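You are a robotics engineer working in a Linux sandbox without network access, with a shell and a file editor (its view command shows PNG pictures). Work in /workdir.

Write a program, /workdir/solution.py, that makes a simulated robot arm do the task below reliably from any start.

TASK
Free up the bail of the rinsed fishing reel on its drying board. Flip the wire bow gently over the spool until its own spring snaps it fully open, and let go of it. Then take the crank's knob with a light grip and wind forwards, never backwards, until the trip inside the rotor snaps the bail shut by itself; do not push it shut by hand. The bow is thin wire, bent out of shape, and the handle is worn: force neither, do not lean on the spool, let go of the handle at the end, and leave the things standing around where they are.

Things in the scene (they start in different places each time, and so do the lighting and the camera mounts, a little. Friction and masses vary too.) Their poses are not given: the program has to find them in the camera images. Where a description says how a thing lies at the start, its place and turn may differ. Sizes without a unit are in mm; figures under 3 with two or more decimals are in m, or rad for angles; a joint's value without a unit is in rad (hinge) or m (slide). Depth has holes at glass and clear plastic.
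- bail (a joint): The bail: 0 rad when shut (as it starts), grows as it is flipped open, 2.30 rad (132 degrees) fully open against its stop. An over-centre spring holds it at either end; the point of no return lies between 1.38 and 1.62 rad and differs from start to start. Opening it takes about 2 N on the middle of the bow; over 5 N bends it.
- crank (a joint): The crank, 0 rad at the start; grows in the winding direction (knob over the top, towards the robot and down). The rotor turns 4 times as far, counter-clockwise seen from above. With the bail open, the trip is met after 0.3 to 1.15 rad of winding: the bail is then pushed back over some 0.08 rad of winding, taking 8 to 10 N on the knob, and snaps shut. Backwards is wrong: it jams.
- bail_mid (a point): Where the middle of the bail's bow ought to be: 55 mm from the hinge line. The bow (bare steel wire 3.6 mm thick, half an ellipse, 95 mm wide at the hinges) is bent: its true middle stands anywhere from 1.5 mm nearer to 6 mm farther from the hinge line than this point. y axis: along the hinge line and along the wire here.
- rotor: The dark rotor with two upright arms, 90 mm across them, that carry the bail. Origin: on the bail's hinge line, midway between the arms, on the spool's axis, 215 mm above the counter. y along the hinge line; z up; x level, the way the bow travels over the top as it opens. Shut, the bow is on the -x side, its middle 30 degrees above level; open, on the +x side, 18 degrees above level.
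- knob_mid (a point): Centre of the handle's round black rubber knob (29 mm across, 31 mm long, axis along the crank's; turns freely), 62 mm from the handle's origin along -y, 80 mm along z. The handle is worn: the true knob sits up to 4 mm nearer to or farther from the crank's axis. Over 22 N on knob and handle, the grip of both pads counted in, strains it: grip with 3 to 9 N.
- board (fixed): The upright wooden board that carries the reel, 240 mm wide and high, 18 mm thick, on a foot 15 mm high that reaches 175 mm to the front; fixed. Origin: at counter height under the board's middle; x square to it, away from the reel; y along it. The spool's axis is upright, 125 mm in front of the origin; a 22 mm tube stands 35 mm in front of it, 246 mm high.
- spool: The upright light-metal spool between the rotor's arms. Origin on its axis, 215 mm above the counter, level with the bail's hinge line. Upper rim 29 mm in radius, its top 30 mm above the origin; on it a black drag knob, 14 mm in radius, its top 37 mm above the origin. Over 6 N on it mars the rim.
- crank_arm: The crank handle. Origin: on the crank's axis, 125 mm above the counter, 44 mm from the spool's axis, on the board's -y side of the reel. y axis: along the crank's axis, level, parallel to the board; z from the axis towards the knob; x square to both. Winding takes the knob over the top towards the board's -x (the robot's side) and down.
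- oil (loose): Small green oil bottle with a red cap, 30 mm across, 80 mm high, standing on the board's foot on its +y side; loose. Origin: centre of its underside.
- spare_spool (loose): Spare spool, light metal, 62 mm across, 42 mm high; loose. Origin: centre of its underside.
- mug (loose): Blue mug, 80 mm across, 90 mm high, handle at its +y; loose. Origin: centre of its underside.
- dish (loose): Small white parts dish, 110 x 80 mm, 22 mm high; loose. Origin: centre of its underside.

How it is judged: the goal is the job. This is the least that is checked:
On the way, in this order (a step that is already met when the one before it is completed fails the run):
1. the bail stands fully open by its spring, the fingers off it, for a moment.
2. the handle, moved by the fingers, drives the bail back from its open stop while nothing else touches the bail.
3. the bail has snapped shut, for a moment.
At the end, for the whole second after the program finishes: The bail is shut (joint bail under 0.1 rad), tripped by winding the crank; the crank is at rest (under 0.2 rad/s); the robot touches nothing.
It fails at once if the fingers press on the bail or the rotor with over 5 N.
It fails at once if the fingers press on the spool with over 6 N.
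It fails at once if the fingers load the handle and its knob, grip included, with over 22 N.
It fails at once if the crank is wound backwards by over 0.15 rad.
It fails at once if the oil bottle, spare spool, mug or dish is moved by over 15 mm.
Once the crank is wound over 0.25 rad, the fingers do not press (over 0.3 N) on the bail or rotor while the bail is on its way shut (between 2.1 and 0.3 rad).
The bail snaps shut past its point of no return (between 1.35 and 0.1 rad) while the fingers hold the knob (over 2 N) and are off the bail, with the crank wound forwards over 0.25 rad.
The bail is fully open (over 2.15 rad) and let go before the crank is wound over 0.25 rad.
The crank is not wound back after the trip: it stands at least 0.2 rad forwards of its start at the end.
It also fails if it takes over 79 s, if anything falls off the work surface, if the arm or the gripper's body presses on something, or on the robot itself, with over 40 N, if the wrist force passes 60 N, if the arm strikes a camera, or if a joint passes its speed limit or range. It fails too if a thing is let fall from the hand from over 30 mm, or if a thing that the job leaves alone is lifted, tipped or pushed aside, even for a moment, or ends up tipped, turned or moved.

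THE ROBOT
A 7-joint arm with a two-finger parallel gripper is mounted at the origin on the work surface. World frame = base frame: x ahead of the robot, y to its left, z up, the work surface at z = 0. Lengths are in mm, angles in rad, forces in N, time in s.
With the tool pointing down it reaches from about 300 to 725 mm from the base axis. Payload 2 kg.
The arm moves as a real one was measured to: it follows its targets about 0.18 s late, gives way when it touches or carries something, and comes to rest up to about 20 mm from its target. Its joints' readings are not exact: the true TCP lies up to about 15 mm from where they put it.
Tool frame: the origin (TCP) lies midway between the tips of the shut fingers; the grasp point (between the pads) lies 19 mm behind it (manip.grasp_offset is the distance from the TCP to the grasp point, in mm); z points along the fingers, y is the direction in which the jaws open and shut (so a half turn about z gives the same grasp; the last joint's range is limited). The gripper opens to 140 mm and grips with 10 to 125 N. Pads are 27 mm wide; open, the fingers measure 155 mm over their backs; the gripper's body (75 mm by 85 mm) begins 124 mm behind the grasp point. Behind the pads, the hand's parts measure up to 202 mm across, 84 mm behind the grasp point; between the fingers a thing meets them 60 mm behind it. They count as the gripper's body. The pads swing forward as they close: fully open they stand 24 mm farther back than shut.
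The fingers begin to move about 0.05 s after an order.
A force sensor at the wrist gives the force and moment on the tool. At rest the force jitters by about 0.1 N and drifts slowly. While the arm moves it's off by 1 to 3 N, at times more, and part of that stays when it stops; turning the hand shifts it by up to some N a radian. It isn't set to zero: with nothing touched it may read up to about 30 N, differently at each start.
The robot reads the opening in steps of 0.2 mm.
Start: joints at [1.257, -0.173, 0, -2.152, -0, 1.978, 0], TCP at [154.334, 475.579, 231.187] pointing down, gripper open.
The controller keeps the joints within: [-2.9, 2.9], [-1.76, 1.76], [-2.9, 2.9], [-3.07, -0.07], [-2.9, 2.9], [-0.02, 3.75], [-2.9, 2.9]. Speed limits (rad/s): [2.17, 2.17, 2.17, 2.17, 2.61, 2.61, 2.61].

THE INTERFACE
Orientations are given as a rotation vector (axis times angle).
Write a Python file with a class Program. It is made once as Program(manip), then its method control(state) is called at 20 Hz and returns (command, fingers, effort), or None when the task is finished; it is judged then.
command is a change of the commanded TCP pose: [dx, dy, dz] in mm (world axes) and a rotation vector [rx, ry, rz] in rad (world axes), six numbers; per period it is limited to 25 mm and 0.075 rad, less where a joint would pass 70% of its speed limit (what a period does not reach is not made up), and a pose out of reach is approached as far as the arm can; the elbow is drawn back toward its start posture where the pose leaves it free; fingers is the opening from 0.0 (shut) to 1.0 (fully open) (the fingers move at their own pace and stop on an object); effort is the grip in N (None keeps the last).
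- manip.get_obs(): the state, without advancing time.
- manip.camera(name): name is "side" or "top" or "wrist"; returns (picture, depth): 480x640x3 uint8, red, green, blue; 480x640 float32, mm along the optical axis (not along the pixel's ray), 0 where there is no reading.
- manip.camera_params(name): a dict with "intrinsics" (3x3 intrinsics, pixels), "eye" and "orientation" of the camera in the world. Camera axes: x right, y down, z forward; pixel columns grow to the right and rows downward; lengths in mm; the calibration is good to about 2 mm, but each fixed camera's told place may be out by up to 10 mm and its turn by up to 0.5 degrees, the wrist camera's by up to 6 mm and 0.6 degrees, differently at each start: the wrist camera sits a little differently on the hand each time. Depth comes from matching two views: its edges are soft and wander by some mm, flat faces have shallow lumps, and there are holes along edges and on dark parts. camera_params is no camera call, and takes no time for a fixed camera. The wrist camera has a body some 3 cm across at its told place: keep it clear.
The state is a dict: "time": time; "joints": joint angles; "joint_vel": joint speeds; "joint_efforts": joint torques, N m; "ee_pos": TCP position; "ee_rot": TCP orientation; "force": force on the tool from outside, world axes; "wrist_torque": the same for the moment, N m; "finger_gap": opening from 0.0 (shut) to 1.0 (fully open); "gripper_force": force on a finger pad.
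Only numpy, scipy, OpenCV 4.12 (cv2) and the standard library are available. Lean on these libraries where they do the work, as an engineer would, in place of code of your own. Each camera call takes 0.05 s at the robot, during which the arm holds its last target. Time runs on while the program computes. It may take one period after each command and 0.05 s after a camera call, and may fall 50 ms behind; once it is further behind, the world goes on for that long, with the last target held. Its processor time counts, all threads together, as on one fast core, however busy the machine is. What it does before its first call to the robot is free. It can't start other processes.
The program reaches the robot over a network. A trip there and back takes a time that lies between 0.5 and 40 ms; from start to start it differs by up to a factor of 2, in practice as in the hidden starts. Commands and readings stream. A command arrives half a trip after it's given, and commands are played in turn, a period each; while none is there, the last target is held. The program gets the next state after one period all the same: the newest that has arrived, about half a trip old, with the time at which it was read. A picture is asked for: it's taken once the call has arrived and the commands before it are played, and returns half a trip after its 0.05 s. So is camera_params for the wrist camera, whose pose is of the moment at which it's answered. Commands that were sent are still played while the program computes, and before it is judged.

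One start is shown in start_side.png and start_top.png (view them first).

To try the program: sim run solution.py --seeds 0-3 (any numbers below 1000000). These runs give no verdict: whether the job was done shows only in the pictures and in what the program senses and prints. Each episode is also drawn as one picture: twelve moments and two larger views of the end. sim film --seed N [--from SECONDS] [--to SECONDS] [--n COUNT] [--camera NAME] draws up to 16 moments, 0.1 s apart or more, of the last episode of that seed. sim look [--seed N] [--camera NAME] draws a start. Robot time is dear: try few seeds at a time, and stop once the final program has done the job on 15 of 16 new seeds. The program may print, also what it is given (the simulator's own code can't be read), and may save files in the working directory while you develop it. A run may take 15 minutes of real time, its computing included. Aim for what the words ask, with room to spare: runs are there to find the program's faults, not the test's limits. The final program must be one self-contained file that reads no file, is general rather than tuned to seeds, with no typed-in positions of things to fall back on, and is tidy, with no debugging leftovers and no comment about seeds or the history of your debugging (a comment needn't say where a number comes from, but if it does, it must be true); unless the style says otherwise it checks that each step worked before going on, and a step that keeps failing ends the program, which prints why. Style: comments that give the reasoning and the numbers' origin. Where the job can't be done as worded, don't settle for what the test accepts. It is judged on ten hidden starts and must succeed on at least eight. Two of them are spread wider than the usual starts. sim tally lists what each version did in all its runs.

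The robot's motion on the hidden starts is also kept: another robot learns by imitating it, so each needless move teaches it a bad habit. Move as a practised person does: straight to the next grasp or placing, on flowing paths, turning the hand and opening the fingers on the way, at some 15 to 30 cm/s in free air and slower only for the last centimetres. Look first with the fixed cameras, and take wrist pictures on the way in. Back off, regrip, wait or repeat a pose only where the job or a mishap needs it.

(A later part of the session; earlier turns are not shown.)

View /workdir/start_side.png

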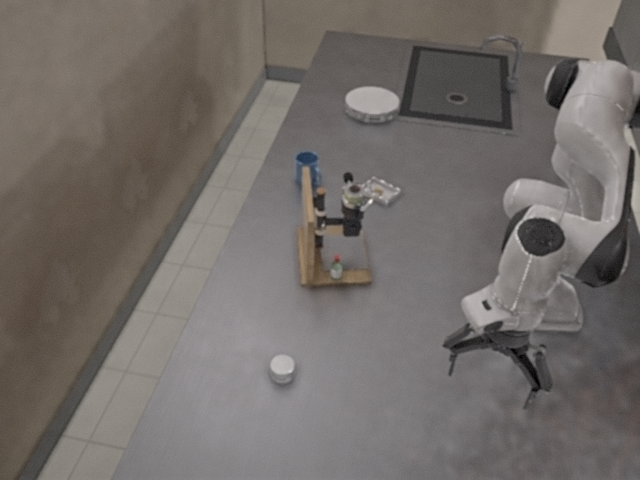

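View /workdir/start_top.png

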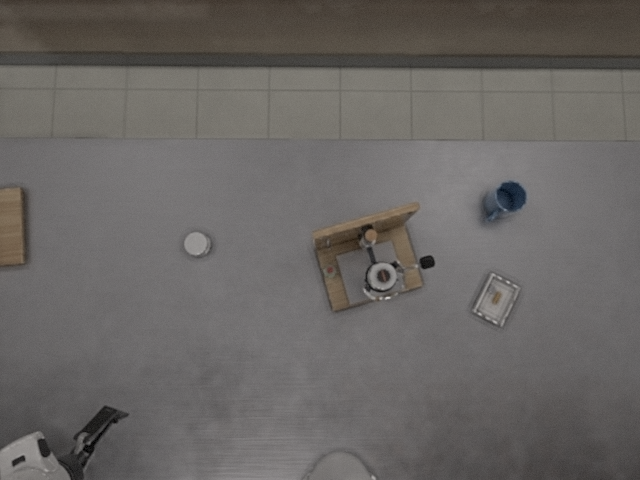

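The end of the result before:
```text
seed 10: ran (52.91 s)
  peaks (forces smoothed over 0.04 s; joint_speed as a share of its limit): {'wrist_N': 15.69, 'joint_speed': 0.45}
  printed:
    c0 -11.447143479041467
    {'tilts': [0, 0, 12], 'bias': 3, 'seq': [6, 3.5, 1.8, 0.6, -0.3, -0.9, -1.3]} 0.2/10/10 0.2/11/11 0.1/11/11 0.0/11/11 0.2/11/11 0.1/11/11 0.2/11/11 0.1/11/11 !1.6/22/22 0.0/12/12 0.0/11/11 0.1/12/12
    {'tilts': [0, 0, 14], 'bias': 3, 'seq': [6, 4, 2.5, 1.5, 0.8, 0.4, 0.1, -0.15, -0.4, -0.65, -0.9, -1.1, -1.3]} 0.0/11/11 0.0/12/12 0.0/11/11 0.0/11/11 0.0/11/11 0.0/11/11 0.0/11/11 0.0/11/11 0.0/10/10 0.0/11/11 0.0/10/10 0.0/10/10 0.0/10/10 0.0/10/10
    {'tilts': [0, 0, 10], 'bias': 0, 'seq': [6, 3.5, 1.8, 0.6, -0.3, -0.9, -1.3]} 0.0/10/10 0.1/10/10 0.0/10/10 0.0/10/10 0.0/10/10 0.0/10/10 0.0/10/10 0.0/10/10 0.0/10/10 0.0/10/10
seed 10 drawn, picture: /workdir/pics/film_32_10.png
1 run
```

```bash
cd /workdir && cat solution.py
```

```bash
cd /workdir && cat dev/dbg.py dev/sum.py; ls dev; sim tally
```

```text
"""Flip the reel's bail open with the back of the shut fingers, then wind the crank until it trips shut.

Lengths in mm, angles in rad, forces in N. All positions are kept in the frame of the arm's own
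readings: the wrist camera, calibrated on the gripper itself, measures the reel in that frame again
and again, so the error of the joint readings drops out.
"""
import cv2
import numpy as np
from scipy.interpolate import CubicHermiteSpline
from scipy.optimize import least_squares
from scipy.spatial.transform import Rotation
from scipy.special import comb

rad = np.radians
UP = np.array([0.0, 0.0, 1.0])
PERIOD = 0.05

# The reel, from the task's description. Its origin is the rotor's: on the hinge line and the spool's axis.
HINGE_HEIGHT = 215.0
BOARD_TO_SPOOL = 125.0
RIM_REACH = np.hypot(29.0, 30.0)        # the spool's rim comes this far from the hinge line
BOW_RANGE = (53.5, 61.0)                # hinge line to the middle of the bent bow
BOW_HALF_WIDTH = 47.5
WIRE_RADIUS = 1.8
SHUT, OPEN = rad(30), rad(162)          # the bow's elevation, counted from the rotor's -x
ELEVATIONS = {"shut": SHUT, "open": OPEN}
CRANK_HUB = np.array([0.0, -106.0, -90.0])   # centre of the knob's circle, in board axes
CRANK_RADIUS = 80.0
KNOB_DIAMETER = 29.0

# Outlines (radius, place along the axis) of the two round parts, as the wrist camera's depth shows them.
SPOOL_OUTLINE = np.array([(0, 37), (12, 36), (14.3, 34), (14.5, 30), (27.5, 30), (29, 28), (27, 22),
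                          (27, 4), (30, 3.5), (30.5, 0), (29, -13), (33, -13.5), (34, -22)], float)
KNOB_OUTLINE = np.array([(6, 15.5), (12, 14), (14.5, 10), (14.5, -10), (12, -14), (8, -15.7), (0, -16)])

# The gripper.
FULL_GAP = 140.0
PAD_HALF_WIDTH = 13.5
PAD_THICKNESS = 7.5                     # (155 mm over the backs - 140 mm opening) / 2
# Flat faces of the open gripper in the tool frame: (normal, offset, corners of a box around the face).
# The two pads, the links' sides and one link's slanted inside; the last two were measured in wrist
# depth, and checked by touching the counter with the fingertips.
GRIPPER_FACES = (((0, 1, 0), 70.0, (-11, 55, -75), (11, 85, -35)),
                 ((0, 1, 0), -70.0, (-11, -85, -75), (11, -55, -35)),
                 ((1, 0, 0), -12.1, (-25, -100, -135), (0, 100, -100)),
                 ((0, 0.766, 0.643), -127.2, (-9, -76, -140), (12, -50, -100)))
JOINT_LOW = np.array([-2.9, -1.76, -2.9, -3.07, -2.9, -0.02, -2.9])
JOINT_HIGH = np.array([2.9, 1.76, 2.9, -0.07, 2.9, 3.75, 2.9])
JOINT_SPEED = np.array([2.17] * 4 + [2.61] * 3)
# Denavit-Hartenberg (a, d in m, twist) of the Franka arm; they reproduce the TCP pose it reports.
LINKS = ((0, 0.333, 0), (0, 0, -np.pi / 2), (0, 0.316, np.pi / 2), (0.0825, 0, np.pi / 2),
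         (-0.0825, 0.384, -np.pi / 2), (0, 0, np.pi / 2), (0.088, 0, np.pi / 2))

# The flip starts 6 degrees short of the bow and ends 6 past the latest point of no return (1.62 rad).
FLIP_FROM, FLIP_TO = SHUT - rad(6), SHUT + 1.62 + rad(6)
# The hand's tilt: at first as much as the elbow's range allows with a near board; at the end leaning
# back, which lifts the trailing pad over the drag knob.
FLIP_TILTS = (rad(28), rad(-10))
GRIPS = (5.5, 7.0)                      # per pad: well inside the 3 to 9 N asked for
KNOB_DEPTH = 23.0                       # the knob's centre behind the fingertips
KNOB_BIAS = 3.0                         # aimed ahead by this, the rear pad touches first and nudges only forwards
KNOB_CLEAR_GAP = 56.0                   # 13 mm to spare on either side of the knob
WIND_RATE = 0.55                        # rad/s, 44 mm/s at the knob
LATEST_TRIP = 1.15 + 0.08               # winding by which the bail must have been tripped
TILT_SHARE = 0.35                       # of the crank's turn, the share that the hand tilts along
# The pad loads at which a step is given up, short of the 5 N and 22 N that do harm.
BAIL_LOAD_LIMIT, HANDLE_LOAD_LIMIT = 3.8, 20.0
TRIES = 3


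class Failure(Exception):
    """A step that cannot be completed; the message says why."""


def yawed(angle):
    return Rotation.from_rotvec([0.0, 0.0, angle])


def hand(yaw, tilt):
    """Jaws along the x axis of a frame turned by yaw, fingers down and tilted towards that x."""
    return Rotation.from_euler("ZY", [yaw, -tilt]) * Rotation.from_matrix([[0, 1, 0], [1, 0, 0], [0, 0, -1]])


def beyond(vector, slack):
    """What is left of a vector after taking the slack off its length."""
    return vector * max(0.0, 1 - slack / (np.linalg.norm(vector) + 1e-9))


def smoothstep(u):
    u = np.clip(u, 0.0, 1.0)
    return u * u * (3 - 2 * u)


# ---------------------------------------------------------------- seeing

def back_project(depth, intrinsics, mask):
    v, u = np.nonzero(mask)
    z = depth[v, u].astype(float)
    return np.c_[(u - intrinsics[0, 2]) / intrinsics[0, 0] * z, (v - intrinsics[1, 2]) / intrinsics[1, 1] * z, z]


def survey(depth, params):
    """Rough (spool origin, board yaw, rotor yaw, crank angle from upright) from the top camera."""
    pts = back_project(depth, params["intrinsics"], depth > 0)
    pts = pts @ Rotation.from_rotvec(params["orientation"]).as_matrix().T + params["eye"]
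    pts = pts[(pts[:, 0] > 280) & (pts[:, 0] < 950) & (abs(pts[:, 1]) < 500)]

    # Heights are taken from the counter as seen, which removes the camera's error in height and tilt.
    counter = pts[abs(pts[:, 2]) < 30][::11]
    basis, inside = np.c_[counter[:, :2], np.ones(len(counter))], np.ones(len(counter), bool)
    for tolerance in (8, 5, 4):
        plane = np.linalg.lstsq(basis[inside], counter[inside, 2], rcond=None)[0]
        inside = abs(basis @ plane - counter[:, 2]) < tolerance
    pts[:, 2] -= pts[:, :2] @ plane[:2] + plane[2]

    # Board (240 mm), tube and spool (up to 252 mm) are the only tall things; the board's top edge is
    # the 20 mm strip that holds the most of their points.
    tall = pts[(pts[:, 2] > 228) & (pts[:, 2] < 265), :2]
    if len(tall) < 300:
        raise Failure("the top camera does not show the board")
    strips = []
    for angle in rad(np.arange(-80, 80, 1.5)):
        across = tall @ [np.cos(angle), np.sin(angle)]
        ordered = np.sort(across)
        counts = np.searchsorted(ordered, ordered + 20) - np.arange(len(ordered))
        strips.append((counts.max(), abs(across - ordered[counts.argmax()] - 10) < 16))
    edge = tall[max(strips, key=lambda strip: strip[0])[1]]
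    normal = np.linalg.svd(edge - edge.mean(0), full_matrices=False)[2][1]
    normal *= np.sign(normal[0])
    board_yaw = np.arctan2(normal[1], normal[0])

    axis = edge.mean(0) - BOARD_TO_SPOOL * normal
    for _ in range(5):
        top = tall[np.linalg.norm(tall - axis, axis=1) < 36]
        if len(top) < 100:
            raise Failure("the top camera does not show the spool in front of the board")
        axis = top.mean(0)
    origin = np.r_[axis, HINGE_HEIGHT]

    local = (pts - origin) @ yawed(board_yaw).as_matrix()
    knob = local[(abs(local[:, 1] - CRANK_HUB[1]) < 14) & (abs(local[:, 0]) < 95) & (local[:, 2] > -75)]
    reach = np.hypot(local[:, 0], local[:, 1])
    arms = local[(reach > 38) & (reach < 52) & (local[:, 2] > -10) & (local[:, 2] < 17)]
    if len(knob) < 10 or len(arms) < 8:
        raise Failure("the top camera does not show the knob and the rotor's arms")
    crank = np.arcsin(np.clip(-np.median(knob[:, 0]) / CRANK_RADIUS, -1, 1))
    # The arms stand opposite each other on the rotor's y axis, so their doubled bearings agree.
    rotor = np.angle(-np.exp(2j * np.arctan2(arms[:, 1], arms[:, 0])).mean()) / 2
    return origin, board_yaw, board_yaw + rotor, crank


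def outline_distance(radius, along, outline):
    """Signed distance of (radius, along) points from a polyline."""
    start, step = outline[:-1], np.diff(outline, axis=0)
    dr, da = radius[:, None] - start[:, 0], along[:, None] - start[:, 1]
    share = np.clip((dr * step[:, 0] + da * step[:, 1]) / (step ** 2).sum(1), 0, 1)
    dist = np.hypot(dr - share * step[:, 0], da - share * step[:, 1])
    nearest = np.arange(len(dist)), dist.argmin(1)
    return dist[nearest] * np.sign(da * step[:, 0] - dr * step[:, 1])[nearest]


def fit_round(pts, guess, axis, outline):
    """Origin of a round part with a known axis and outline, or None if the points do not match it."""
    pts = pts[::len(pts) // 500 + 1]

    def misfit(shift):
        rel = pts - guess - shift
        along = rel @ axis
        return outline_distance(np.linalg.norm(rel - np.outer(along, axis), axis=1), along, outline)

    fit = least_squares(misfit, np.zeros(3), loss="cauchy", f_scale=1.0, xtol=1e-2, ftol=1e-4, max_nfev=20)
    return guess + fit.x if np.mean(abs(fit.fun) < 1.5) > 0.6 else None


def find_spool(view, guess):
    rel = view.surfaces - guess
    near = rel[(np.hypot(rel[:, 0], rel[:, 1]) < 58) & (rel[:, 2] > 8) & (rel[:, 2] < 58)]
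    if len(near) < 150:
        return None
    # The rim's flat top, 30 mm above the origin, is the commonest height.
    counts, heights = np.histogram(near[:, 2], np.arange(8, 59))
    rim = heights[np.convolve(counts, np.ones(3), "same").argmax()] + 0.5
    centre = near[abs(near[:, 2] - rim) < 2].mean(0) - 30 * UP
    rel = rel - centre
    body = (np.hypot(rel[:, 0], rel[:, 1]) < 40) & (rel[:, 2] > -20) & (rel[:, 2] < 42)
    return fit_round(view.surfaces[body], guess + centre, UP, SPOOL_OUTLINE)


def find_knob(view, guess, axis):
    def around(centre, reach):
        return view.surfaces[np.linalg.norm(view.surfaces - centre, axis=1) < reach]

    near = around(guess, 32)
    if len(near) < 60:
        return None
    # The visible half of the knob lies about 11 mm nearer the camera than its centre.
    seen = np.median(near, axis=0)
    centre = seen + 11 * (seen - view.eye) / np.linalg.norm(seen - view.eye)
    near = around(centre, 23)
    return fit_round(near, centre, axis, KNOB_OUTLINE) if len(near) >= 60 else None


def find_bow(view, origin, elevation, yaws):
    """(rotor yaw, bow radius) of a bow at this elevation near one of the yaws, or None if there is none."""
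    rel = view.wires - origin
    reach = np.hypot(rel[:, 0], rel[:, 1])
    rel = rel[(reach > 39) & (reach < 68) & (rel[:, 2] > 6) & (rel[:, 2] < 38)]
    rel = rel[::len(rel) // 600 + 1]

    def misfit(bow):
        """Each point's distance from the half ellipse, within its plane and off it; and its y."""
        yaw, radius = bow
        x = rel[:, 0] * np.cos(yaw) + rel[:, 1] * np.sin(yaw)
        y = rel[:, 1] * np.cos(yaw) - rel[:, 0] * np.sin(yaw)
        out = rel[:, 2] * np.sin(elevation) - x * np.cos(elevation)
        in_plane = (np.hypot(out / radius, y / BOW_HALF_WIDTH) - 1) * (radius + BOW_HALF_WIDTH) / 2
        return np.c_[in_plane, rel[:, 2] * np.cos(elevation) + x * np.sin(elevation)], y

    def on_wire(bow, tolerance):
        miss, y = misfit(bow)
        return (np.linalg.norm(miss, axis=1) < tolerance) & (abs(y) < 40), y

    def width_seen(bow):
        matched, y = on_wire(bow, 2.5)
        return 2 * len(np.unique(y[matched] // 2))

    best = max(((yaw, radius) for yaw in yaws for radius in (55.0, 59.0)), key=width_seen)
    if width_seen(best) < 10:
        return None
    keep = on_wire(best, 5.0)[0]
    best = least_squares(lambda bow: misfit(bow)[0][keep].ravel(), best, loss="cauchy", x_scale=(0.02, 1.0),
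                         max_nfev=12).x
    # Other parts of the reel can pass for up to 18 mm of wire.
    return (best[0], np.clip(best[1], *BOW_RANGE)) if width_seen(best) >= 24 else None


class View:
    """One wrist picture as points: smooth surfaces, and the centre lines of thin things."""

    def __init__(self, depth, camera, position, rotation):
        self.eye = position + rotation.apply(camera.place)
        filled = np.where(depth > 0, depth, 2000).astype(np.float32)
        close = filled < 480
        smooth = close & (cv2.morphologyEx(filled, cv2.MORPH_GRADIENT, np.ones((3, 3))) < 5)
        smooth[1::2] = smooth[:, 1::2] = False      # a quarter of the pixels is plenty, and quicker
        # Depth smears backwards at edges, so on a wire only the nearest pixels are true.
        ridge = close & (filled - cv2.erode(filled, np.ones((3, 3))) < 1.0) \
            & (cv2.morphologyEx(filled, cv2.MORPH_BLACKHAT, np.ones((15, 15))) > 6)

        def to_world(mask, deeper):
            pts = back_project(depth + deeper, camera.intrinsics, mask) @ camera.axes.T + camera.place
            # Leave out the links and the shut fingertips.
            own = (pts[:, 2] < -45) | ((pts[:, 2] < 2) & (abs(pts[:, 0]) < 18) & (abs(pts[:, 1]) < 12))
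            return pts[~own] @ rotation.as_matrix().T + position

        self.surfaces = to_world(smooth, 0.0)
        self.wires = to_world(ridge, WIRE_RADIUS)


class WristCamera:
    """The wrist camera's place in the tool frame."""

    def __init__(self, params, state):
        to_tool = Rotation.from_rotvec(state["ee_rot"]).inv()
        self.intrinsics = params["intrinsics"]
        self.axes = (to_tool * Rotation.from_rotvec(params["orientation"])).as_matrix()
        self.place = to_tool.apply(params["eye"] - state["ee_pos"])

    def calibrate(self, depth):
        """Correct the told mount (up to 6 mm and 0.6 degrees out) on flat faces of the fully open gripper."""
        near = (depth > 0) & (depth < 300)
        # Keep off the soft edges, but not off the small holes in the dark faces.
        solid = cv2.erode(cv2.dilate(near.astype(np.uint8), np.ones((3, 3))), np.ones((9, 9))) > 0
        seen = back_project(depth, self.intrinsics, solid & near)[::5]

        def on_face(face, tolerance):
            normal, offset, low, high = face
            pts = seen @ self.axes.T + self.place
            pts = pts[np.all((pts > low) & (pts < high), axis=1) & (abs(pts @ normal - offset) < tolerance)]
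            if len(pts) < 20:
                raise Failure("the wrist camera does not show the open gripper")
            return pts, pts @ normal - offset

        # One axis after the other first, so that the joint fit starts with each point on its own face.
        for face, axis in zip(GRIPPER_FACES[1:], (1, 0, 2)):
            self.place[axis] -= np.median(on_face(face, 10.0)[1]) / face[0][axis]
        for tolerance in (2.0, 1.2, 1.2):
            rows, misses = [], []
            for face in GRIPPER_FACES:
                pts, miss = on_face(face, tolerance)
                rows.append(np.c_[np.tile(face[0], (len(pts), 1)), np.cross(pts, face[0])])
                misses.append(miss)
            fix = np.linalg.lstsq(np.vstack(rows), -np.concatenate(misses), rcond=None)[0]
            turn = Rotation.from_rotvec(fix[3:]).as_matrix()
            self.axes, self.place = turn @ self.axes, turn @ self.place + fix[:3]


# ---------------------------------------------------------------- moving

def jacobians(joints):
    """Jacobians (m, rad) of the flange and of the TCP."""
    frame, axes, origins = np.eye(4), [], []
    for (a, d, twist), joint in zip(LINKS, joints):
        ct, st, c, s = np.cos(twist), np.sin(twist), np.cos(joint), np.sin(joint)
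< truncated lines 305-491 >
            if attempt > 0:
                at_knob = yield from self.reach_knob(from_bail=False)
            tripped = at_knob and (yield from self.grip_knob()) and (yield from self.wind())
            yield from self.let_go()
            yield from self.withdraw()
            if self.bail == "shut" and not at_knob:
                raise Failure("the bail has shut, but not by winding")
            if self.bail == "shut":
                print("Done: the bail was flipped open, and winding tripped it shut.")
                return
            if tripped and self.bail is None:
                raise Failure("the trip was felt, but the wrist camera cannot confirm that the bail is shut")
            print("The bail has not tripped yet.")
        raise Failure("the knob could not be wound until the bail tripped")

    # -- looking

    def find_reel(self):
        """Survey the reel from above and calibrate the wrist camera, while the fingers are still open."""
        for attempt in range(TRIES):
            try:
                origin, self.board_yaw, rotor_yaw, crank = survey(self.manip.camera("top")[1],
                                                                  self.manip.camera_params("top"))
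                depth = self.manip.camera("wrist")[1]
                self.camera = WristCamera(self.manip.camera_params("wrist"), self.state)
                self.camera.calibrate(depth)
                break
            except Failure:
                if attempt == TRIES - 1:
                    raise
        self.board = yawed(self.board_yaw)
        self.crank = on_crank(crank, CRANK_RADIUS)      # from the hub to the knob
        self.origin, self.rotor_yaw, self.bow = Eased(origin), Eased(rotor_yaw), Eased(np.mean(BOW_RANGE))
        self.knob = Eased(self.expected_knob())
        self.reference = self.servo.position, self.servo.rotation
        self.state = self.manip.get_obs()

    def expected_knob(self):
        return self.origin.seen + self.board.apply(CRANK_HUB + self.crank)

    def look(self):
        """A wrist picture, placed by the arm's pose when it was taken: 0.05 s before the state that follows it."""
        before = self.state
        depth = self.manip.camera("wrist")[1]
        self.state = after = self.manip.get_obs()
        share = 1 - PERIOD / max(after["time"] - before["time"], PERIOD)
        start, end = Rotation.from_rotvec(before["ee_rot"]), Rotation.from_rotvec(after["ee_rot"])
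        return View(depth, self.camera, before["ee_pos"] + share * (after["ee_pos"] - before["ee_pos"]),
                    turned(start, end, share))

    def see_spool(self, view):
        origin = find_spool(view, self.origin.seen)
        if origin is not None:
            self.origin.seen = origin
        return origin is not None

    def see_bail(self, view, expected, second_chance=False):
        """Update self.bail. With a second chance, an unexpected answer is checked in a fresh picture."""
        self.bail = None
        if self.see_spool(view):
            yaws = self.rotor_yaw.seen + rad(np.arange(-32, 33, 4))
            for name in sorted(ELEVATIONS, key=lambda name: name != expected):
                bow = find_bow(view, self.origin.seen, ELEVATIONS[name], yaws)
                if bow is not None:
                    self.bail = name
                    self.rotor_yaw.seen, self.bow.seen = bow
                    break
        if second_chance and self.bail != expected:
            self.see_bail(self.look(), expected)

    def see_knob(self, view, guess):
        knob = find_knob(view, guess, self.board.apply([0, 1, 0]))
        if knob is not None:
            self.knob.seen = knob
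        return knob is not None

    # -- moving

    def pad_load(self):
        """Sum over both pads: the gripper reports their mean, also for a push on a pad's back or tip."""
        return 2 * self.state["gripper_force"]

    def follow(self, pose_at, duration, looks=(), load_limit=np.inf):
        """Play pose_at(time), handing a wrist picture to each (time, call) of looks on the way.

        Returns False as soon as a call does, or the pads are loaded past the limit.
        """
        looks, start = list(looks), self.state["time"] - PERIOD
        self.hold = 0.0
        while self.pad_load() < load_limit:
            if self.hold and looks.pop(0)[1](self.look()) is False:
                break
            time = self.state["time"] - start
            # A picture holds the target for 0.05 s and a network trip; the servo leads to bridge that.
            self.hold = 0.075 if looks and time + PERIOD >= looks[0][0] else 0.0
            for quantity in (self.origin, self.rotor_yaw, self.bow, self.knob):
                quantity.ease()
            yield pose_at(min(time, duration))
            if time >= duration and not looks:
                return True
        self.hold = 0.0
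        return False

    def at_rotor(self, local):
        return self.origin.value + yawed(self.rotor_yaw.value).apply(local)

    def flip_bail(self, again):
        """Hook the shut fingers under the bow and carry it over the spool. False if it is not found or resists."""
        self.gap = 0.0
        # With the rotor turned far to the left, a twist of the hand keeps joint 7 off its limit.
        bearing = np.arctan2(self.origin.seen[1], self.origin.seen[0])
        twist = np.clip(self.rotor_yaw.seen - bearing - rad(35), 0.0, rad(25))
        start, start_turn = self.reference
        entry, entry_turn = flip_pose(FLIP_FROM, self.bow.value, twist)
        hook = [self.at_rotor(entry + offset) for offset in ([-110, 0, 90], [-65, 0, 10], [-12, 0, -12], [0, 0, 0])]
        if again:       # from the reel itself: draw the fingers straight back, then over the bow
            via = [start + start_turn.apply([0, 0, -70]), self.at_rotor(entry + [-50, 0, 130])]
        else:           # sweep round the base: a straight line would fold the arm and tip its elbow over
            middle = (start + hook[0])[:2]
            via = [np.r_[620 * middle / np.linalg.norm(middle), hook[0][2] + 20]]
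        to_rotor = yawed(self.rotor_yaw.value).inv()
        swing = (entry_turn * (to_rotor * start_turn).inv()).magnitude()
        route = Route(to_rotor.apply(np.array([start] + via + hook) - self.origin.value), 0, 26, 280, 1.2 + swing / 0.8)
        sightings = []

        def approach(time):
            local = route.at(time) + flip_pose(FLIP_FROM, self.bow.value, twist)[0] - entry
            share = smoothstep(time / route.time_at(12))
            return self.at_rotor(local), turned(start_turn, yawed(self.rotor_yaw.value) * entry_turn, share)

        def sight(view):
            self.see_bail(view, "shut")
            sightings.append(self.bail)
            # The top camera alone can be 20 mm out: too much to go on to the wire with.
            return len(sightings) < 2 or any(sightings)

        # About 25 mm/s when the pad meets the wire, and 40 mm/s over the top.
        elevation = CubicHermiteSpline((0, 1.2, 2.8), (FLIP_FROM, rad(62), FLIP_TO), (0.45, 0.72, 0.55))

        def arc(time):
            local, turn = flip_pose(float(elevation(time)), self.bow.value, twist)
            return self.at_rotor(local), yawed(self.rotor_yaw.value) * turn

        def track(view):
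            self.see_spool(view)

        looks = [(route.time_at(left), sight) for left in (68, 20)]
        arrived = yield from self.follow(approach, route.duration, looks, np.inf if again else BAIL_LOAD_LIMIT)
        self.bail = None
        # The joint readings' error shifts by some 8 mm as the hand turns, so the spool is seen thrice more.
        looks = [(time, track) for time in (0.8, 1.5, 2.1)]
        return arrived and (yield from self.follow(arc, elevation.x[-1], looks, BAIL_LOAD_LIMIT))

    def reach_knob(self, from_bail):
        """Lift off, cross to the knob and straddle it. False if the bail is not open or the knob is not found."""
        start, start_turn = self.reference
        self.knob = Eased(self.expected_knob())
        angle = crank_angle(self.crank)
        self.tilt = float(np.clip(TILT_SHARE * angle, 0.0, rad(15)))
        grasp_turn = hand(self.board_yaw, self.tilt)
        back = grasp_turn.apply([0, 0, -1])
        grasp = -KNOB_DEPTH * back + grasp_turn.apply([0, -KNOB_BIAS, 0])
        start = start - self.knob.value
        swing = (grasp_turn * start_turn.inv()).magnitude()
        lift = [start + 28 * UP] if from_bail else []
        route = Route([start] + lift + [100 * back, 45 * back, grasp], 20, 18, 160, 1.5 + swing / 0.9)
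        found = []

        def pose(time):
            if time > route.time_at(8):
                self.gap = KNOB_DIAMETER + 9
            share = smoothstep(time / route.time_at(15))
            return self.knob.value + route.at(time), turned(start_turn, grasp_turn, share)

        def first_look(view):
            if from_bail:
                self.see_bail(view, "open", second_chance=True)     # the bow may still be in flight
                if self.bail != "open":
                    return False
            self.gap = KNOB_CLEAR_GAP
            found.append(self.see_knob(view, self.expected_knob()))
            if from_bail and found[0]:      # knob and spool in one picture give the crank's angle and radius
                self.crank = (self.board.inv().apply(self.knob.seen - self.origin.seen) - CRANK_HUB) * [1, 0, 1]
            return True

        def second_look(view):
            return self.see_knob(view, self.knob.seen) or found[0]

        looks = [(0.35, first_look), (route.time_at(42), second_look)]
        return (yield from self.follow(pose, route.duration, looks, 6.0))

    def grip_knob(self):
        """Close lightly. Both pads bear from a commanded 28.3 mm on, with about 9 N for each further mm."""
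        self.unloaded = self.state["force"].copy()
        for play in (6.0, 3.5, 1.8, 0.6, -0.3, -0.9, -1.3, -1.3):
            self.gap = KNOB_DIAMETER + play
            yield self.reference
        for _ in range(30):
            if self.state["gripper_force"] > GRIPS[0] / 2:
                return True
            yield self.reference
            self.gap -= 0.05
        return False

    def wind(self):
        """Wind forwards until the trip's resistance has come and gone. False if it is not felt."""
        def held(position, rotation):
            return position + rotation.apply([0, 0, -KNOB_DEPTH])

        radius, before = np.linalg.norm(self.crank), crank_angle(self.crank)
        aim = before + KNOB_BIAS / radius
        hub = held(*self.reference) - self.board.apply(on_crank(aim, radius))

        def from_hub(state):
            return self.board.inv().apply(held(state["ee_pos"], Rotation.from_rotvec(state["ee_rot"])) - hub)

        def off_circle(state):
            # The circle is known to 2 or 3 mm; correcting less than that would only strain the handle.
            offset = from_hub(state)
            return beyond(self.board.apply(on_crank(crank_angle(offset), radius) - offset), 2.5)

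        self.servo.guide = off_circle
        rate = push = peak = 0.0
        met, tripped_at = np.inf, None
        while tripped_at is None or self.state["time"] < tripped_at + 0.4:      # hold on while the bail snaps
            angle = crank_angle(from_hub(self.state))
            forwards = self.board.apply([-np.cos(angle), 0, -np.sin(angle)])
            drive = (self.unloaded - self.state["force"]) @ forwards
            peak = max(peak, drive)
            # Free winding takes about 2 N; the trip takes 8 to 10 over 0.08 rad and then falls away.
            if drive > 6.0:
                met = min(met, angle)
            if tripped_at is None and angle > met + 0.08 and drive < peak - 2.5:
                tripped_at = self.state["time"]
            if tripped_at is not None:
                # Drop the push, and let the aim coast after the springing arm so that it never pulls back.
                push, rate = 0.0, max(0.0, rate - 0.15)
                aim += rate * PERIOD + np.clip(angle - aim, 0.0, 0.04)
            elif angle > before + LATEST_TRIP + 0.15 or push > 18 or self.pad_load() > HANDLE_LOAD_LIMIT:
                break
            else:
                # Against the trip, an aim far round the circle would pull at the hub: it stays 0.16 rad
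                # ahead at most, and the rest of the force is asked for along the knob's path.
                rate = min(WIND_RATE, rate + 0.11)
                lead = max(aim - angle, 0.16)
                blocked = max(0.0, aim + rate * PERIOD - angle - lead)
                aim += rate * PERIOD - blocked
                push += 28 * blocked        # 15 N/s while the knob stands still
                # Tilting after the crank lets the rear pad push the knob, as far as the joints have room.
                margin = np.minimum(self.state["joints"] - JOINT_LOW, JOINT_HIGH - self.state["joints"]).min()
                room = np.clip((margin - 0.24) / 0.15, -1.0, 1.0 if aim > 0 else 0.0)
                self.tilt = min(rad(24), self.tilt + TILT_SHARE * (rate * PERIOD - blocked) * room)
                # What the tilt cannot follow, friction has to carry. The pads read the bare grip only unloaded.
                if drive < 4:
                    grip = np.interp(angle - self.tilt, (rad(30), rad(55)), GRIPS)
                    self.gap += np.clip(0.02 * (self.state["gripper_force"] - grip), -0.05, 0.05)
            self.servo.push = push * forwards
            turn = hand(self.board_yaw, self.tilt)
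            yield hub + self.board.apply(on_crank(aim, radius)) + turn.apply([0, 0, KNOB_DEPTH]), turn
        self.servo.guide, self.servo.push = None, np.zeros(3)
        self.crank = on_crank(angle, radius)
        self.rotor_yaw = Eased(self.rotor_yaw.seen + 4 * (angle - before))
        return tripped_at is not None

    def let_go(self):
        """The fingers need two periods to leave the knob."""
        self.gap = KNOB_CLEAR_GAP
        yield self.reference
        yield self.reference

    def withdraw(self):
        """Draw the fingers straight back and up, to where the wrist camera sees the whole bail."""
        start, start_turn = self.reference
        end = self.origin.seen + self.board.apply([-35, -75, 115])
        controls = [start, start + start_turn.apply([0, 0, -70]), end + self.board.apply([-15, -25, -40]), end]
        route = Route(controls, 0, 40, 220, 1.2)

        def pose(time):
            position = route.at(time)
            if position[2] > self.origin.seen[2] + 65:      # above the reel: open wide, out of the camera's view
                self.gap = FULL_GAP
            return position, turned(start_turn, hand(self.board_yaw, rad(5)), smoothstep(time / route.duration))

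        def check(view):
            self.see_bail(view, "shut", second_chance=True)

        yield from self.follow(pose, route.duration, [(route.duration, check)])
```

```text
import sys;sys.path.insert(0,'/workdir')
import numpy as np,pickle,time
import solution as S
class M:
    def __init__(s,m): s.m=m;s.pics=[];s.grasp_offset=m.grasp_offset
    def camera(s,n):
        r=s.m.camera(n);s.pics.append([n,r[0],r[1]]);return r
    def camera_params(s,n):
        r=s.m.camera_params(n);s.pics[-1].append(r);return r
    def get_obs(s): return s.m.get_obs()
V0=S.View.__init__;VIEWS=[]
def vi(self,depth,camera,position,rotation):
    VIEWS.append((depth,position,rotation.as_rotvec(),P.state['time']));V0(self,depth,camera,position,rotation)
S.View.__init__=vi
def wrap(name):
    f=getattr(S,name)
    def g(*a):
        r=f(*a);CALLS.append((round(P.state['time'],2),name,r));return r
    setattr(S,name,g)
CALLS=[]
for n in('survey','find_spool','find_knob','find_bow'): wrap(n)
class Program(S.Program):
    def __init__(s,m):
        global P;P=s
        super().__init__(M(m));s.log=[];s.dbg=(np.nan,)*11;VIEWS.clear();CALLS.clear()
    def control(s,st):
        t=time.process_time()
        try: r=super().control(st)
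        except Exception:
            import traceback;traceback.print_exc(file=sys.stdout);r=None
        if r is None:
            tag='%d_%d'%tuple(CALLS[0][2][0][:2]);print('log',tag,'t',st['time'])
            pickle.dump(dict(log=s.log,pics=s.manip.pics,views=VIEWS,calls=CALLS,cam=vars(s.camera),st0=s.log[0]),open('/workdir/data/run_%s.pkl'%tag,'wb'))
        else:
            ph=getattr(s.job.gi_yieldfrom,'__name__','')
            s.dbg=(np.nan,)*11
            if ph=='wind':
                v=s.job.gi_yieldfrom.gi_frame.f_locals;s.hub=v['hub'];s.dbg=(v['angle']-v['before'],v['aim']-v['before'],v['drive'],s.tilt,*s.board.inv().apply(s.unloaded-st['force']),*v['from_hub'](st),v['push'])
            s.log.append(dict(st,tc=s.state['time'],ref=s.reference[0].copy(),rr=s.reference[1].as_rotvec(),cp=s.servo.position.copy(),cr=s.servo.rotation.as_rotvec(),short=s.servo.shortfall.copy(),gap=s.gap,org=s.origin.value.copy(),ry=s.rotor_yaw.value,bow=s.bow.value,err=s.servo.error.copy(),dbg=s.dbg,cpu=time.process_time()-t,by=s.board_yaw,hub=np.array(getattr(s,'hub',[np.nan]*3)),ph=s.job.gi_yieldfrom.__name__ if s.job.gi_yieldfrom else ''))
        return r
import sys;sys.path[:0]=['.','dev']
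from an import *
fs=sorted(glob.glob('data/run_*'),key=os.path.getmtime)[-int(sys.argv[1]):];tiles=[];pan=[]
for f in fs:
    D=load(f[9:-4]);G=D['G'];t=G('time');ph=G('ph');load_=2*G('gripper_force');sv=D['calls'][0][2];d=G('dbg');w=ph=='wind'
    fl=ph=='flip_bail';Ry=Rotation.from_rotvec(np.outer(G('ry'),UP));Rt=Rotation.from_rotvec(G('ee_rot'));bow=G('bow')[fl][-1]
    # clearance of the tip rectangle from the spool, and overlap past the wire, in the measured frame
    pts=np.stack([Ry.inv().apply(G('ee_pos')+Rt.apply([x,y,0])-G('org')) for x in(-13.5,-7,0,7,13.5) for y in(-7.5,0,7.5)],1);r=np.hypot(pts[...,0],pts[...,1]);z=pts[...,2]
    cl=np.minimum(np.hypot(np.maximum(r-29,0),np.maximum(z-30,0)),np.hypot(np.maximum(r-14,0),np.maximum(z-37,0))).min(1)
    c=fl&(load_>.05);ov=(bow-np.hypot(pts[...,0],pts[...,2])[:,2::3].min(1))[c];e=np.degrees(np.arctan2(pts[:,8,2],-pts[:,8,0]))
    B=yawed(sv[1]);g=ph=='grip_knob';Fg=B.inv().apply(G('force')[g]-G('force')[g][0])[:,0] if g.any() else [0]
    mg=np.minimum(G('joints')-JOINT_LOW,JOINT_HIGH-G('joints'))
    print(f[9:-4].ljust(8),'yaw %3.0f rot %3.0f c0 %3.0f bow %.1f|'%(*np.degrees([sv[1],G('ry')[fl][-1]-sv[1],sv[3]]),bow),'flipF %.1f clear %.1f ovl %.1f snap %3.0f end %3.0f|'%(load_[fl].max(),cl[fl].min(),ov.min(),e[c][-1],e[fl][-1]),'stray %.1f gripFx %.1f|'%(load_[ph=='reach_knob'].max(),Fg[-1]),end=' ')
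    if w.any():
        a=d[w,0];i=d[w,2].argmax();wd=load_[ph=='withdraw'][4:].max()
        print('trip %.2f end %.2f back %.3f drive %.1f load %.1f m %2.0f wd %.1f|'%(a[i],a[-1],(np.maximum.accumulate(a)-a).max(),d[w,2].max(),load_.max(),np.degrees(a[i]+sv[3]-d[w,3][i]),wd),end=' ')
    print('mg %.2f j%d q3 %.1f T %.1f'%(mg.min(),mg.min(0).argmin()+1,abs(G('joints')[:,2]).max(),t[-1]),'None:',[c[:2] for c in D['calls'] if c[2] is None])
    k=[i for i,v in enumerate(D['views']) if ph[min(np.searchsorted(t,v[3]),len(t)-1)]=='reach_knob']
    tiles.append(np.vstack([cv2.resize(D['pics'][i][1][...,::-1],(400,300),interpolation=cv2.INTER_AREA) for i in(k[0]+2 if k else 2,-1)]))
tiles+=[tiles[0]*0]*(-len(tiles)%4);cv2.imwrite('pics/s.png',np.vstack([np.hstack(tiles[i:i+4]) for i in range(0,len(tiles),4)]))
an.py
cal.py
cap.py
coarse.py
dbg.py
dyn.py
exp1.py
exp2.py
grip.py
grip2.py
id1.py
ik.py
ik2.py
ik3.py
ik4.py
inj_a.py
inj_b.py
kin.py
off.py
plot.py
sum.py
t1.py
t2.py
t3.py
tend
v1.py
v2.py
v3.py
v4.py
v5.py
v6.py
var.json
versions 1-2: 10 runs
version 3, dev/exp2.py: 1 runs, on seeds 2; peak wrist force 10 N, highest fall 0 mm, largest shift of a thing to be left alone 0 mm
version 4, dev/dbg.py: 1 runs, on seeds 2; peak wrist force 2 N, highest fall 0 mm, largest shift of a thing to be left alone 0 mm
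version 5, dev/dbg.py: 1 runs, on seeds 2; peak wrist force 10 N, highest fall 0 mm, largest shift of a thing to be left alone 0 mm
version 6, dev/dbg.py: 4 runs, on seeds 0-3; peak wrist force 12 N, highest fall 0 mm, largest shift of a thing to be left alone 0 mm
version 7, dev/inj_a.py: 1 runs, on seeds 0; peak wrist force 12 N, highest fall 0 mm, largest shift of a thing to be left alone 0 mm
version 8, dev/inj_b.py: 1 runs, on seeds 3; peak wrist force 11 N, highest fall 0 mm, largest shift of a thing to be left alone 0 mm
version 9, dev/dbg.py: 8 runs, on seeds 4-11; peak wrist force 17 N, highest fall 0 mm, largest shift of a thing to be left alone 0 mm
version 10, dev/grip.py: 1 runs, on seeds 10; peak wrist force 27 N, highest fall 0 mm, largest shift of a thing to be left alone 0 mm
version 11, dev/grip.py: 1 runs, on seeds 10; peak wrist force 42 N, highest fall 0 mm, largest shift of a thing to be left alone 0 mm
version 12, dev/grip.py: 1 runs, on seeds 10; peak wrist force 46 N, highest fall 0 mm, largest shift of a thing to be left alone 0 mm
version 13, dev/grip2.py: 1 runs, on seeds 10; peak wrist force 3 N, highest fall 0 mm, largest shift of a thing to be left alone 0 mm
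version 14, dev/grip2.py: 1 runs, on seeds 10; peak wrist force 16 N, highest fall 0 mm, largest shift of a thing to be left alone 0 mm
The program as it stands hasn't run.
```

```bash
cd /workdir && sed -n 298,500p solution.py
```

```bash
cd /workdir && cat dev/grip2.py dev/an.py; cat dev/var.json | head -c 1500
```

```text
# ---------------------------------------------------------------- moving

def jacobians(joints):
    """Jacobians (m, rad) of the flange and of the TCP."""
    frame, axes, origins = np.eye(4), [], []
    for (a, d, twist), joint in zip(LINKS, joints):
        ct, st, c, s = np.cos(twist), np.sin(twist), np.cos(joint), np.sin(joint)
        frame = frame @ [[c, -s, 0, a], [s * ct, c * ct, -st, -d * st], [s * st, c * st, ct, d * ct], [0, 0, 0, 1]]
        axes.append(frame[:3, 2])
        origins.append(frame[:3, 3])
    axes, origins = np.array(axes), np.array(origins)
    return [np.c_[np.cross(axes, origins[-1] + out * axes[-1] - origins), axes].T for out in (0.107, 0.351)]


class Servo:
    """Makes the soft arm follow a reference, to about 2 mm at the speed of the flip.

    The arm behaves like springs and dampers in its joints and at its flange, with dry friction in
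    each joint. The target is put ahead of the reference by the stretch those springs need for the
    motion, and feedback makes up the rest.
    """
    # SI units. Springs, dampers and friction are rounded from fits to logged free moves; inertias are rough.
    JOINT_SPRINGS, FLANGE_SPRINGS = np.diag([44, 25, 42, 16, 23, 26, 10.0]), np.diag([290.0] * 3 + [13.0] * 3)
    JOINT_DAMPERS, FLANGE_DAMPERS = np.diag([5.8, 5.1, 6.5, 3.8, 2.2, 2.7, 1.1]), np.diag([30.0] * 3 + [2.1] * 3)
    JOINT_INERTIA, FLANGE_INERTIA = np.diag([0.14, 0.7, 0.12, 0, 0.1, 0.07, 0.08]), np.diag([4.1] * 3 + [0.0] * 3)
    FRICTION = np.array([0.45, 0.7, 0.48, 0.55, 0.45, 0.65, 0.41])
    UNITS = np.array([1000.0] * 3 + [1.0] * 3)
    DELAY = 0.13                        # the lag that is left: network, queue and the controller's filter
    KI, KP, KD = 0.12, 0.35, 0.06       # KD (s) damps the arm's swing; the delay keeps all three small

    def __init__(self, state):
        self.position, self.rotation = state["ee_pos"].copy(), Rotation.from_rotvec(state["ee_rot"])
        self.history = [(state["time"] - 1.0, self.position, self.rotation)]
        self.speed, self.shortfall, self.error = np.zeros(6), np.zeros(6), np.zeros(6)
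        self.error_rate, self.observed = np.zeros(6), state["time"]
        self.clipped = False        # the last step was cut short: the integrator must not wind up
        self.push = np.zeros(3)     # a force that the TCP is to exert
        self.guide = None           # if set: maps the state to the only position error that is to be corrected

    def observe(self, state):
        """Compare the arm with the reference that has had time to reach it."""
        due = state["time"] - self.DELAY
        recent = self.history[-8:]
        times = [entry[0] for entry in recent]
        position = [np.interp(due, times, [entry[1][axis] for entry in recent]) for axis in range(3)]
        rotation = recent[np.argmin(abs(np.array(times) - due))][2]
        turn = (rotation * Rotation.from_rotvec(state["ee_rot"]).inv()).as_rotvec()
        # A degree or two of turn does no harm, and hunting it against the wrist's friction would.
        turn = beyond(turn, rad(2.0))
        error = np.r_[position - state["ee_pos"] if self.guide is None else self.guide(state), turn]
        self.error_rate = (error - self.error) / max(state["time"] - self.observed, PERIOD)
        self.error, self.observed = error, state["time"]
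        if not self.clipped:
            self.shortfall += self.KI * self.error

    def command(self, state, position, rotation, hold=0.0):
        """The step to send. hold: how long the target will stand still after it, for a picture."""
        then, last_position, last_rotation = self.history[-1]
        elapsed = max(state["time"] - then, PERIOD)
        self.history.append((state["time"], position, rotation))
        speed = np.r_[position - last_position, (rotation * last_rotation.inv()).as_rotvec()] / elapsed
        change = 0.9 * (speed - self.speed)
        self.speed += change

        flange, tcp = jacobians(state["joints"])
        inverse = np.linalg.pinv(tcp, 1e-2)
        # The controller also draws joint 3 back to zero, at about 1 / s, where the pose leaves it free.
        rates = inverse @ (self.speed / self.UNITS) - (np.eye(7) - inverse @ tcp)[:, 2] * state["joints"][2]
        accelerations = inverse @ (change / elapsed / self.UNITS)
        torque = ((self.JOINT_DAMPERS + flange.T @ self.FLANGE_DAMPERS @ flange) @ rates
                  + (self.JOINT_INERTIA + flange.T @ self.FLANGE_INERTIA @ flange) @ accelerations
                  + self.FRICTION * np.tanh(rates / 0.02) + self.push @ tcp[:3])
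        stretch = tcp @ np.linalg.solve(self.JOINT_SPRINGS + flange.T @ self.FLANGE_SPRINGS @ flange, torque)
        feedback = self.shortfall + self.KP * self.error + self.KD * self.error_rate
        ahead = stretch * self.UNITS + feedback + self.speed * hold / 2

        step = position + ahead[:3] - self.position
        turn = (Rotation.from_rotvec(ahead[3:]) * rotation * self.rotation.inv()).as_rotvec()
        # Stay inside what the controller takes in a period, as it would drop the excess unseen.
        share = 1 / max(1.0, np.linalg.norm(step) / 24.5, np.linalg.norm(turn) / 0.074,
                        np.max(abs(inverse @ (np.r_[step, turn] / self.UNITS)) / (0.66 * JOINT_SPEED * PERIOD)))
        self.clipped = share < 0.8
        self.position, self.rotation = self.position + share * step, Rotation.from_rotvec(share * turn) * self.rotation
        return share * np.r_[step, turn]


class Route:
    """A Bezier curve, timed to speed up, cruise, ease through bends and slow down over its last centimetres."""
    ACCELERATION = 500.0

    def __init__(self, controls, start_speed, end_speed, cruise, least_time):
        order, u = len(controls) - 1, np.linspace(0, 1, 200)[:, None]
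        k = np.arange(order + 1)
        self.points = (comb(order, k) * u ** k * (1 - u) ** (order - k)) @ np.array(controls)
        steps = np.linalg.norm(np.diff(self.points, axis=0), axis=1)
        done = np.r_[0, np.cumsum(steps)]
        self.left = done[-1] - done
        bend = np.linalg.norm(np.gradient(np.gradient(self.points, done, axis=0), done, axis=0), axis=1)
        limit = np.minimum(np.sqrt(self.ACCELERATION / (bend + 1e-9)), np.minimum(cruise, end_speed + 2.1 * self.left))
        limit[0] = start_speed
        speed = np.sqrt((limit ** 2 + 2 * self.ACCELERATION * abs(done - done[:, None])).min(axis=1))
        self.times = np.r_[0, np.cumsum(2 * steps / (speed[1:] + speed[:-1]))]
        self.times *= max(1.0, least_time / self.times[-1])     # the hand needs time to turn as well
        self.duration = self.times[-1]

    def at(self, time):
        return np.array([np.interp(time, self.times, column) for column in self.points.T])

    def time_at(self, left):
        return np.interp(-left, -self.left, self.times)


def turned(start, end, share):
    return Rotation.from_rotvec(share * (end * start.inv()).as_rotvec()) * start


def flip_pose(elevation, bow, twist):
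    """(TCP, hand's rotation) in the rotor's frame that lay the back of the leading pad against the bow's middle.

    The hand turns with the bow, so that the pad pushes it round rather than towards its hinges. The
    tip runs midway between the wire and the spool's rim. It starts 6 mm deeper, where there is room,
    and draws out as it lifts: friction then helps the bow up, where pushing in would wedge it.
    At the end it draws out 2 mm more, to keep the trailing pad about 5 mm off the drag knob.
    A hand twisted about its own axis leads with the pad's edge instead.
    """
    tilt = np.interp(smoothstep((elevation - FLIP_FROM) / (FLIP_TO - FLIP_FROM)), (0, 1), FLIP_TILTS)
    turn = hand(0.0, tilt) * yawed(twist)
    overlap = (bow - RIM_REACH) / 2 + np.interp(elevation, (SHUT, rad(60), rad(105), FLIP_TO), (6.0, 0.0, 0.0, -2.2))
    contact = np.array([PAD_HALF_WIDTH * min(1.0, twist / rad(10)), PAD_THICKNESS + WIRE_RADIUS, -overlap])
    return bow * np.array([-np.cos(elevation), 0, np.sin(elevation)]) - turn.apply(contact), turn


def on_crank(angle, radius):
    """The knob's place from the hub, in board axes; the angle counts from upright, winding forwards."""
    return radius * np.array([-np.sin(angle), 0.0, np.cos(angle)])


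def crank_angle(offset):
    return np.arctan2(-offset[0], offset[2])


class Eased:
    """A measured quantity: `seen` jumps with each picture, `value` glides after it to steer the arm."""

    def __init__(self, value):
        self.seen = self.value = value

    def ease(self):
        self.value = self.value + 0.2 * (self.seen - self.value)


# ---------------------------------------------------------------- the job

class Program:
    """The job is a generator that yields the hand's reference pose once a period."""

    def __init__(self, manip):
        self.manip = manip
        self.servo = None
        self.gap = FULL_GAP
        self.hold = 0.0
        self.bail = None        # as last seen: "shut", "open", or None if the picture did not tell
        self.job = self.run()

    def control(self, state):
        self.state = state
        self.servo = self.servo or Servo(state)
        self.servo.observe(state)
        try:
            self.reference = next(self.job)
        except StopIteration:
            return None
        except Failure as failure:
            print("Stopped:", failure)
            return None
        # The least effort, 10 N, is too much for the knob: the grip is set by the opening instead.
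        return self.servo.command(self.state, *self.reference, self.hold), self.gap / FULL_GAP, 10.0

    def run(self):
        self.find_reel()
        yield self.reference

        # The flip is checked in the first picture on the way to the knob.
        for attempt in range(TRIES):
            at_knob = (yield from self.flip_bail(again=attempt > 0)) and (yield from self.reach_knob(from_bail=True))
            if self.bail == "open":
                break
            print("The bail is not open yet.")
        else:
            yield from self.withdraw()
            raise Failure("the bail could not be flipped open")

        # The trip is felt while winding, and checked in a picture on the way up.
        for attempt in range(TRIES):
            if attempt > 0:
                at_knob = yield from self.reach_knob(from_bail=False)
            tripped = at_knob and (yield from self.grip_knob()) and (yield from self.wind())
            yield from self.let_go()
            yield from self.withdraw()
            if self.bail == "shut" and not at_knob:
                raise Failure("the bail has shut, but not by winding")
            if self.bail == "shut":
                print("Done: the bail was flipped open, and winding tripped it shut.")
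```

```text
import sys;sys.path[:0]=['/workdir','/workdir/dev']
import numpy as np,json,pickle
import solution as S
from solution import *
VAR=json.load(open('/workdir/dev/var.json'))
class Program(S.Program):
    def go(s,p,Rm,T,hold=0.):
        p0,R0=s.reference
        yield from s.follow(lambda t:(p0+smoothstep(t/T)*(p-p0),turned(R0,Rm,smoothstep(t/T))),T+hold)
    def run(s):
        s.find_reel();yield s.reference
        s.gap=60.;H=hand(s.board_yaw,0);B=s.board
        yield from s.go(s.knob.seen*[.9,0,1]+[0,300,140],turned(s.reference[1],H,.5),1.4)
        yield from s.go(s.knob.seen+50*UP,H,1.6,.1)
        s.see_knob(s.look(),s.knob.seen);K=s.knob.seen.copy();print('c0',np.degrees(crank_angle(s.crank)));LOG=[];far=True
        for v in VAR:
            g=lambda k,d=0:v.get(k,d);out=[]
            for n,tilt in enumerate(np.linspace(*v['tilts'])):
                b=g('bias')*(n%2==0)
                if s.state['time']>76: break
                H=yawed(s.board_yaw+rad(g('yaw')))*Rotation.from_euler('YX',[-rad(tilt),rad(g('lean'))])*hand(0,0)
                yield from s.go(K+H.apply([g('y'),-b,g('depth',23)]),H,.7 if far else .25,.25 if far else .2)
                R=[];F0=s.state['force']
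                seq=(list(np.arange(56,39,-3.)) if far else [])+list(29+np.array(v['seq']+v['seq'][-1:]*5))
                for s.gap in seq:
                    yield s.reference
                    L=s.pad_load();R.append((s.gap,s.state['finger_gap']*140,L,*B.inv().apply(s.state['force']-F0),B.inv().apply(s.state['ee_pos']-K)[1]))
                    if L>19 or abs(R[-1][-1]-R[0][-1])>3: break
                R=np.array(R);LOG.append((v,tilt,R));dy=abs(np.diff(R[-8:,-1])).max() if len(R)>1 else 9
                far=bool(R[:,2].max()>19 or dy>1.2 or R[-1,2]<5)
                out.append('%s%.1f/%.0f/%.0f'%('!' if far else '',dy,R[:,2].max(),R[-1,2]))
                s.gap=60. if far else 38.
                for _ in range(2): yield s.reference
            print(v,' '.join(out))
        pickle.dump(LOG,open('/workdir/data/grip2.pkl','wb'))
import sys;sys.path[:0]=['.','dev']
from solution import *
import pickle,glob,os
from plot import plot
np.set_printoptions(precision=2,suppress=True,linewidth=190)
def load(tag):
    f='data/run_%s.pkl'%tag if tag else max(glob.glob('data/run_*'),key=os.path.getmtime)
    D=pickle.load(open(f,'rb'));L=D['log'];D['G']=lambda k:np.array([l[k] for l in L]);return D
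if __name__=='__main__':
    D=load(sys.argv[1] if len(sys.argv)>1 else None);G=D['G'];t=G('time')
    for c in D['calls']: print(c)
    Ry=yawed(G('ry')[np.where(G('ph')=='flip_bail')[0][-1]])
    err=Ry.inv().apply(G('err')[:,:3]);v=np.linalg.norm(np.gradient(G('ee_pos'),t,axis=0),axis=1);d=G('dbg')
    plot(t,[('err rotor frame',np.clip(err,-12,12)),('F',Ry.inv().apply(G('force')-G('force')[0])),('pad load',2*G('gripper_force')),('gap',np.clip(np.c_[G('finger_gap')*140,G('gap')],26,33)),('angle aim tilt',d[:,[0,1,3]]),('drive',d[:,2]),('speed, cpu ms',np.c_[v,G('cpu')*1000]),('margin',np.clip(np.minimum(G('joints')-JOINT_LOW,JOINT_HIGH-G('joints')),0,1))],'pics/p.png',H=170)
    k=G('ph')=='wind';print(np.c_[t,d,np.hypot(d[:,7],d[:,9]),2*G('gripper_force'),G('gap')][k])
    ims=[p[1][...,::-1] for p in D['pics'][2:]];ims+=[ims[0]*0]*(-len(ims)%4)
    cv2.imwrite('pics/w.png',cv2.resize(np.vstack([np.hstack(ims[i:i+4]) for i in range(0,len(ims),4)]),None,fx=.75,fy=.75,interpolation=cv2.INTER_AREA))
[{"tilts": [0, 0, 12], "bias": 3, "seq": [6, 3.5, 1.8, 0.6, -0.3, -0.9, -1.3]}, {"tilts": [0, 0, 14], "bias": 3, "seq": [6, 4, 2.5, 1.5, 0.8, 0.4, 0.1, -0.15, -0.4, -0.65, -0.9, -1.1, -1.3]}, {"tilts": [0, 0, 10], "bias": 0, "seq": [6, 3.5, 1.8, 0.6, -0.3, -0.9, -1.3]}]
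```

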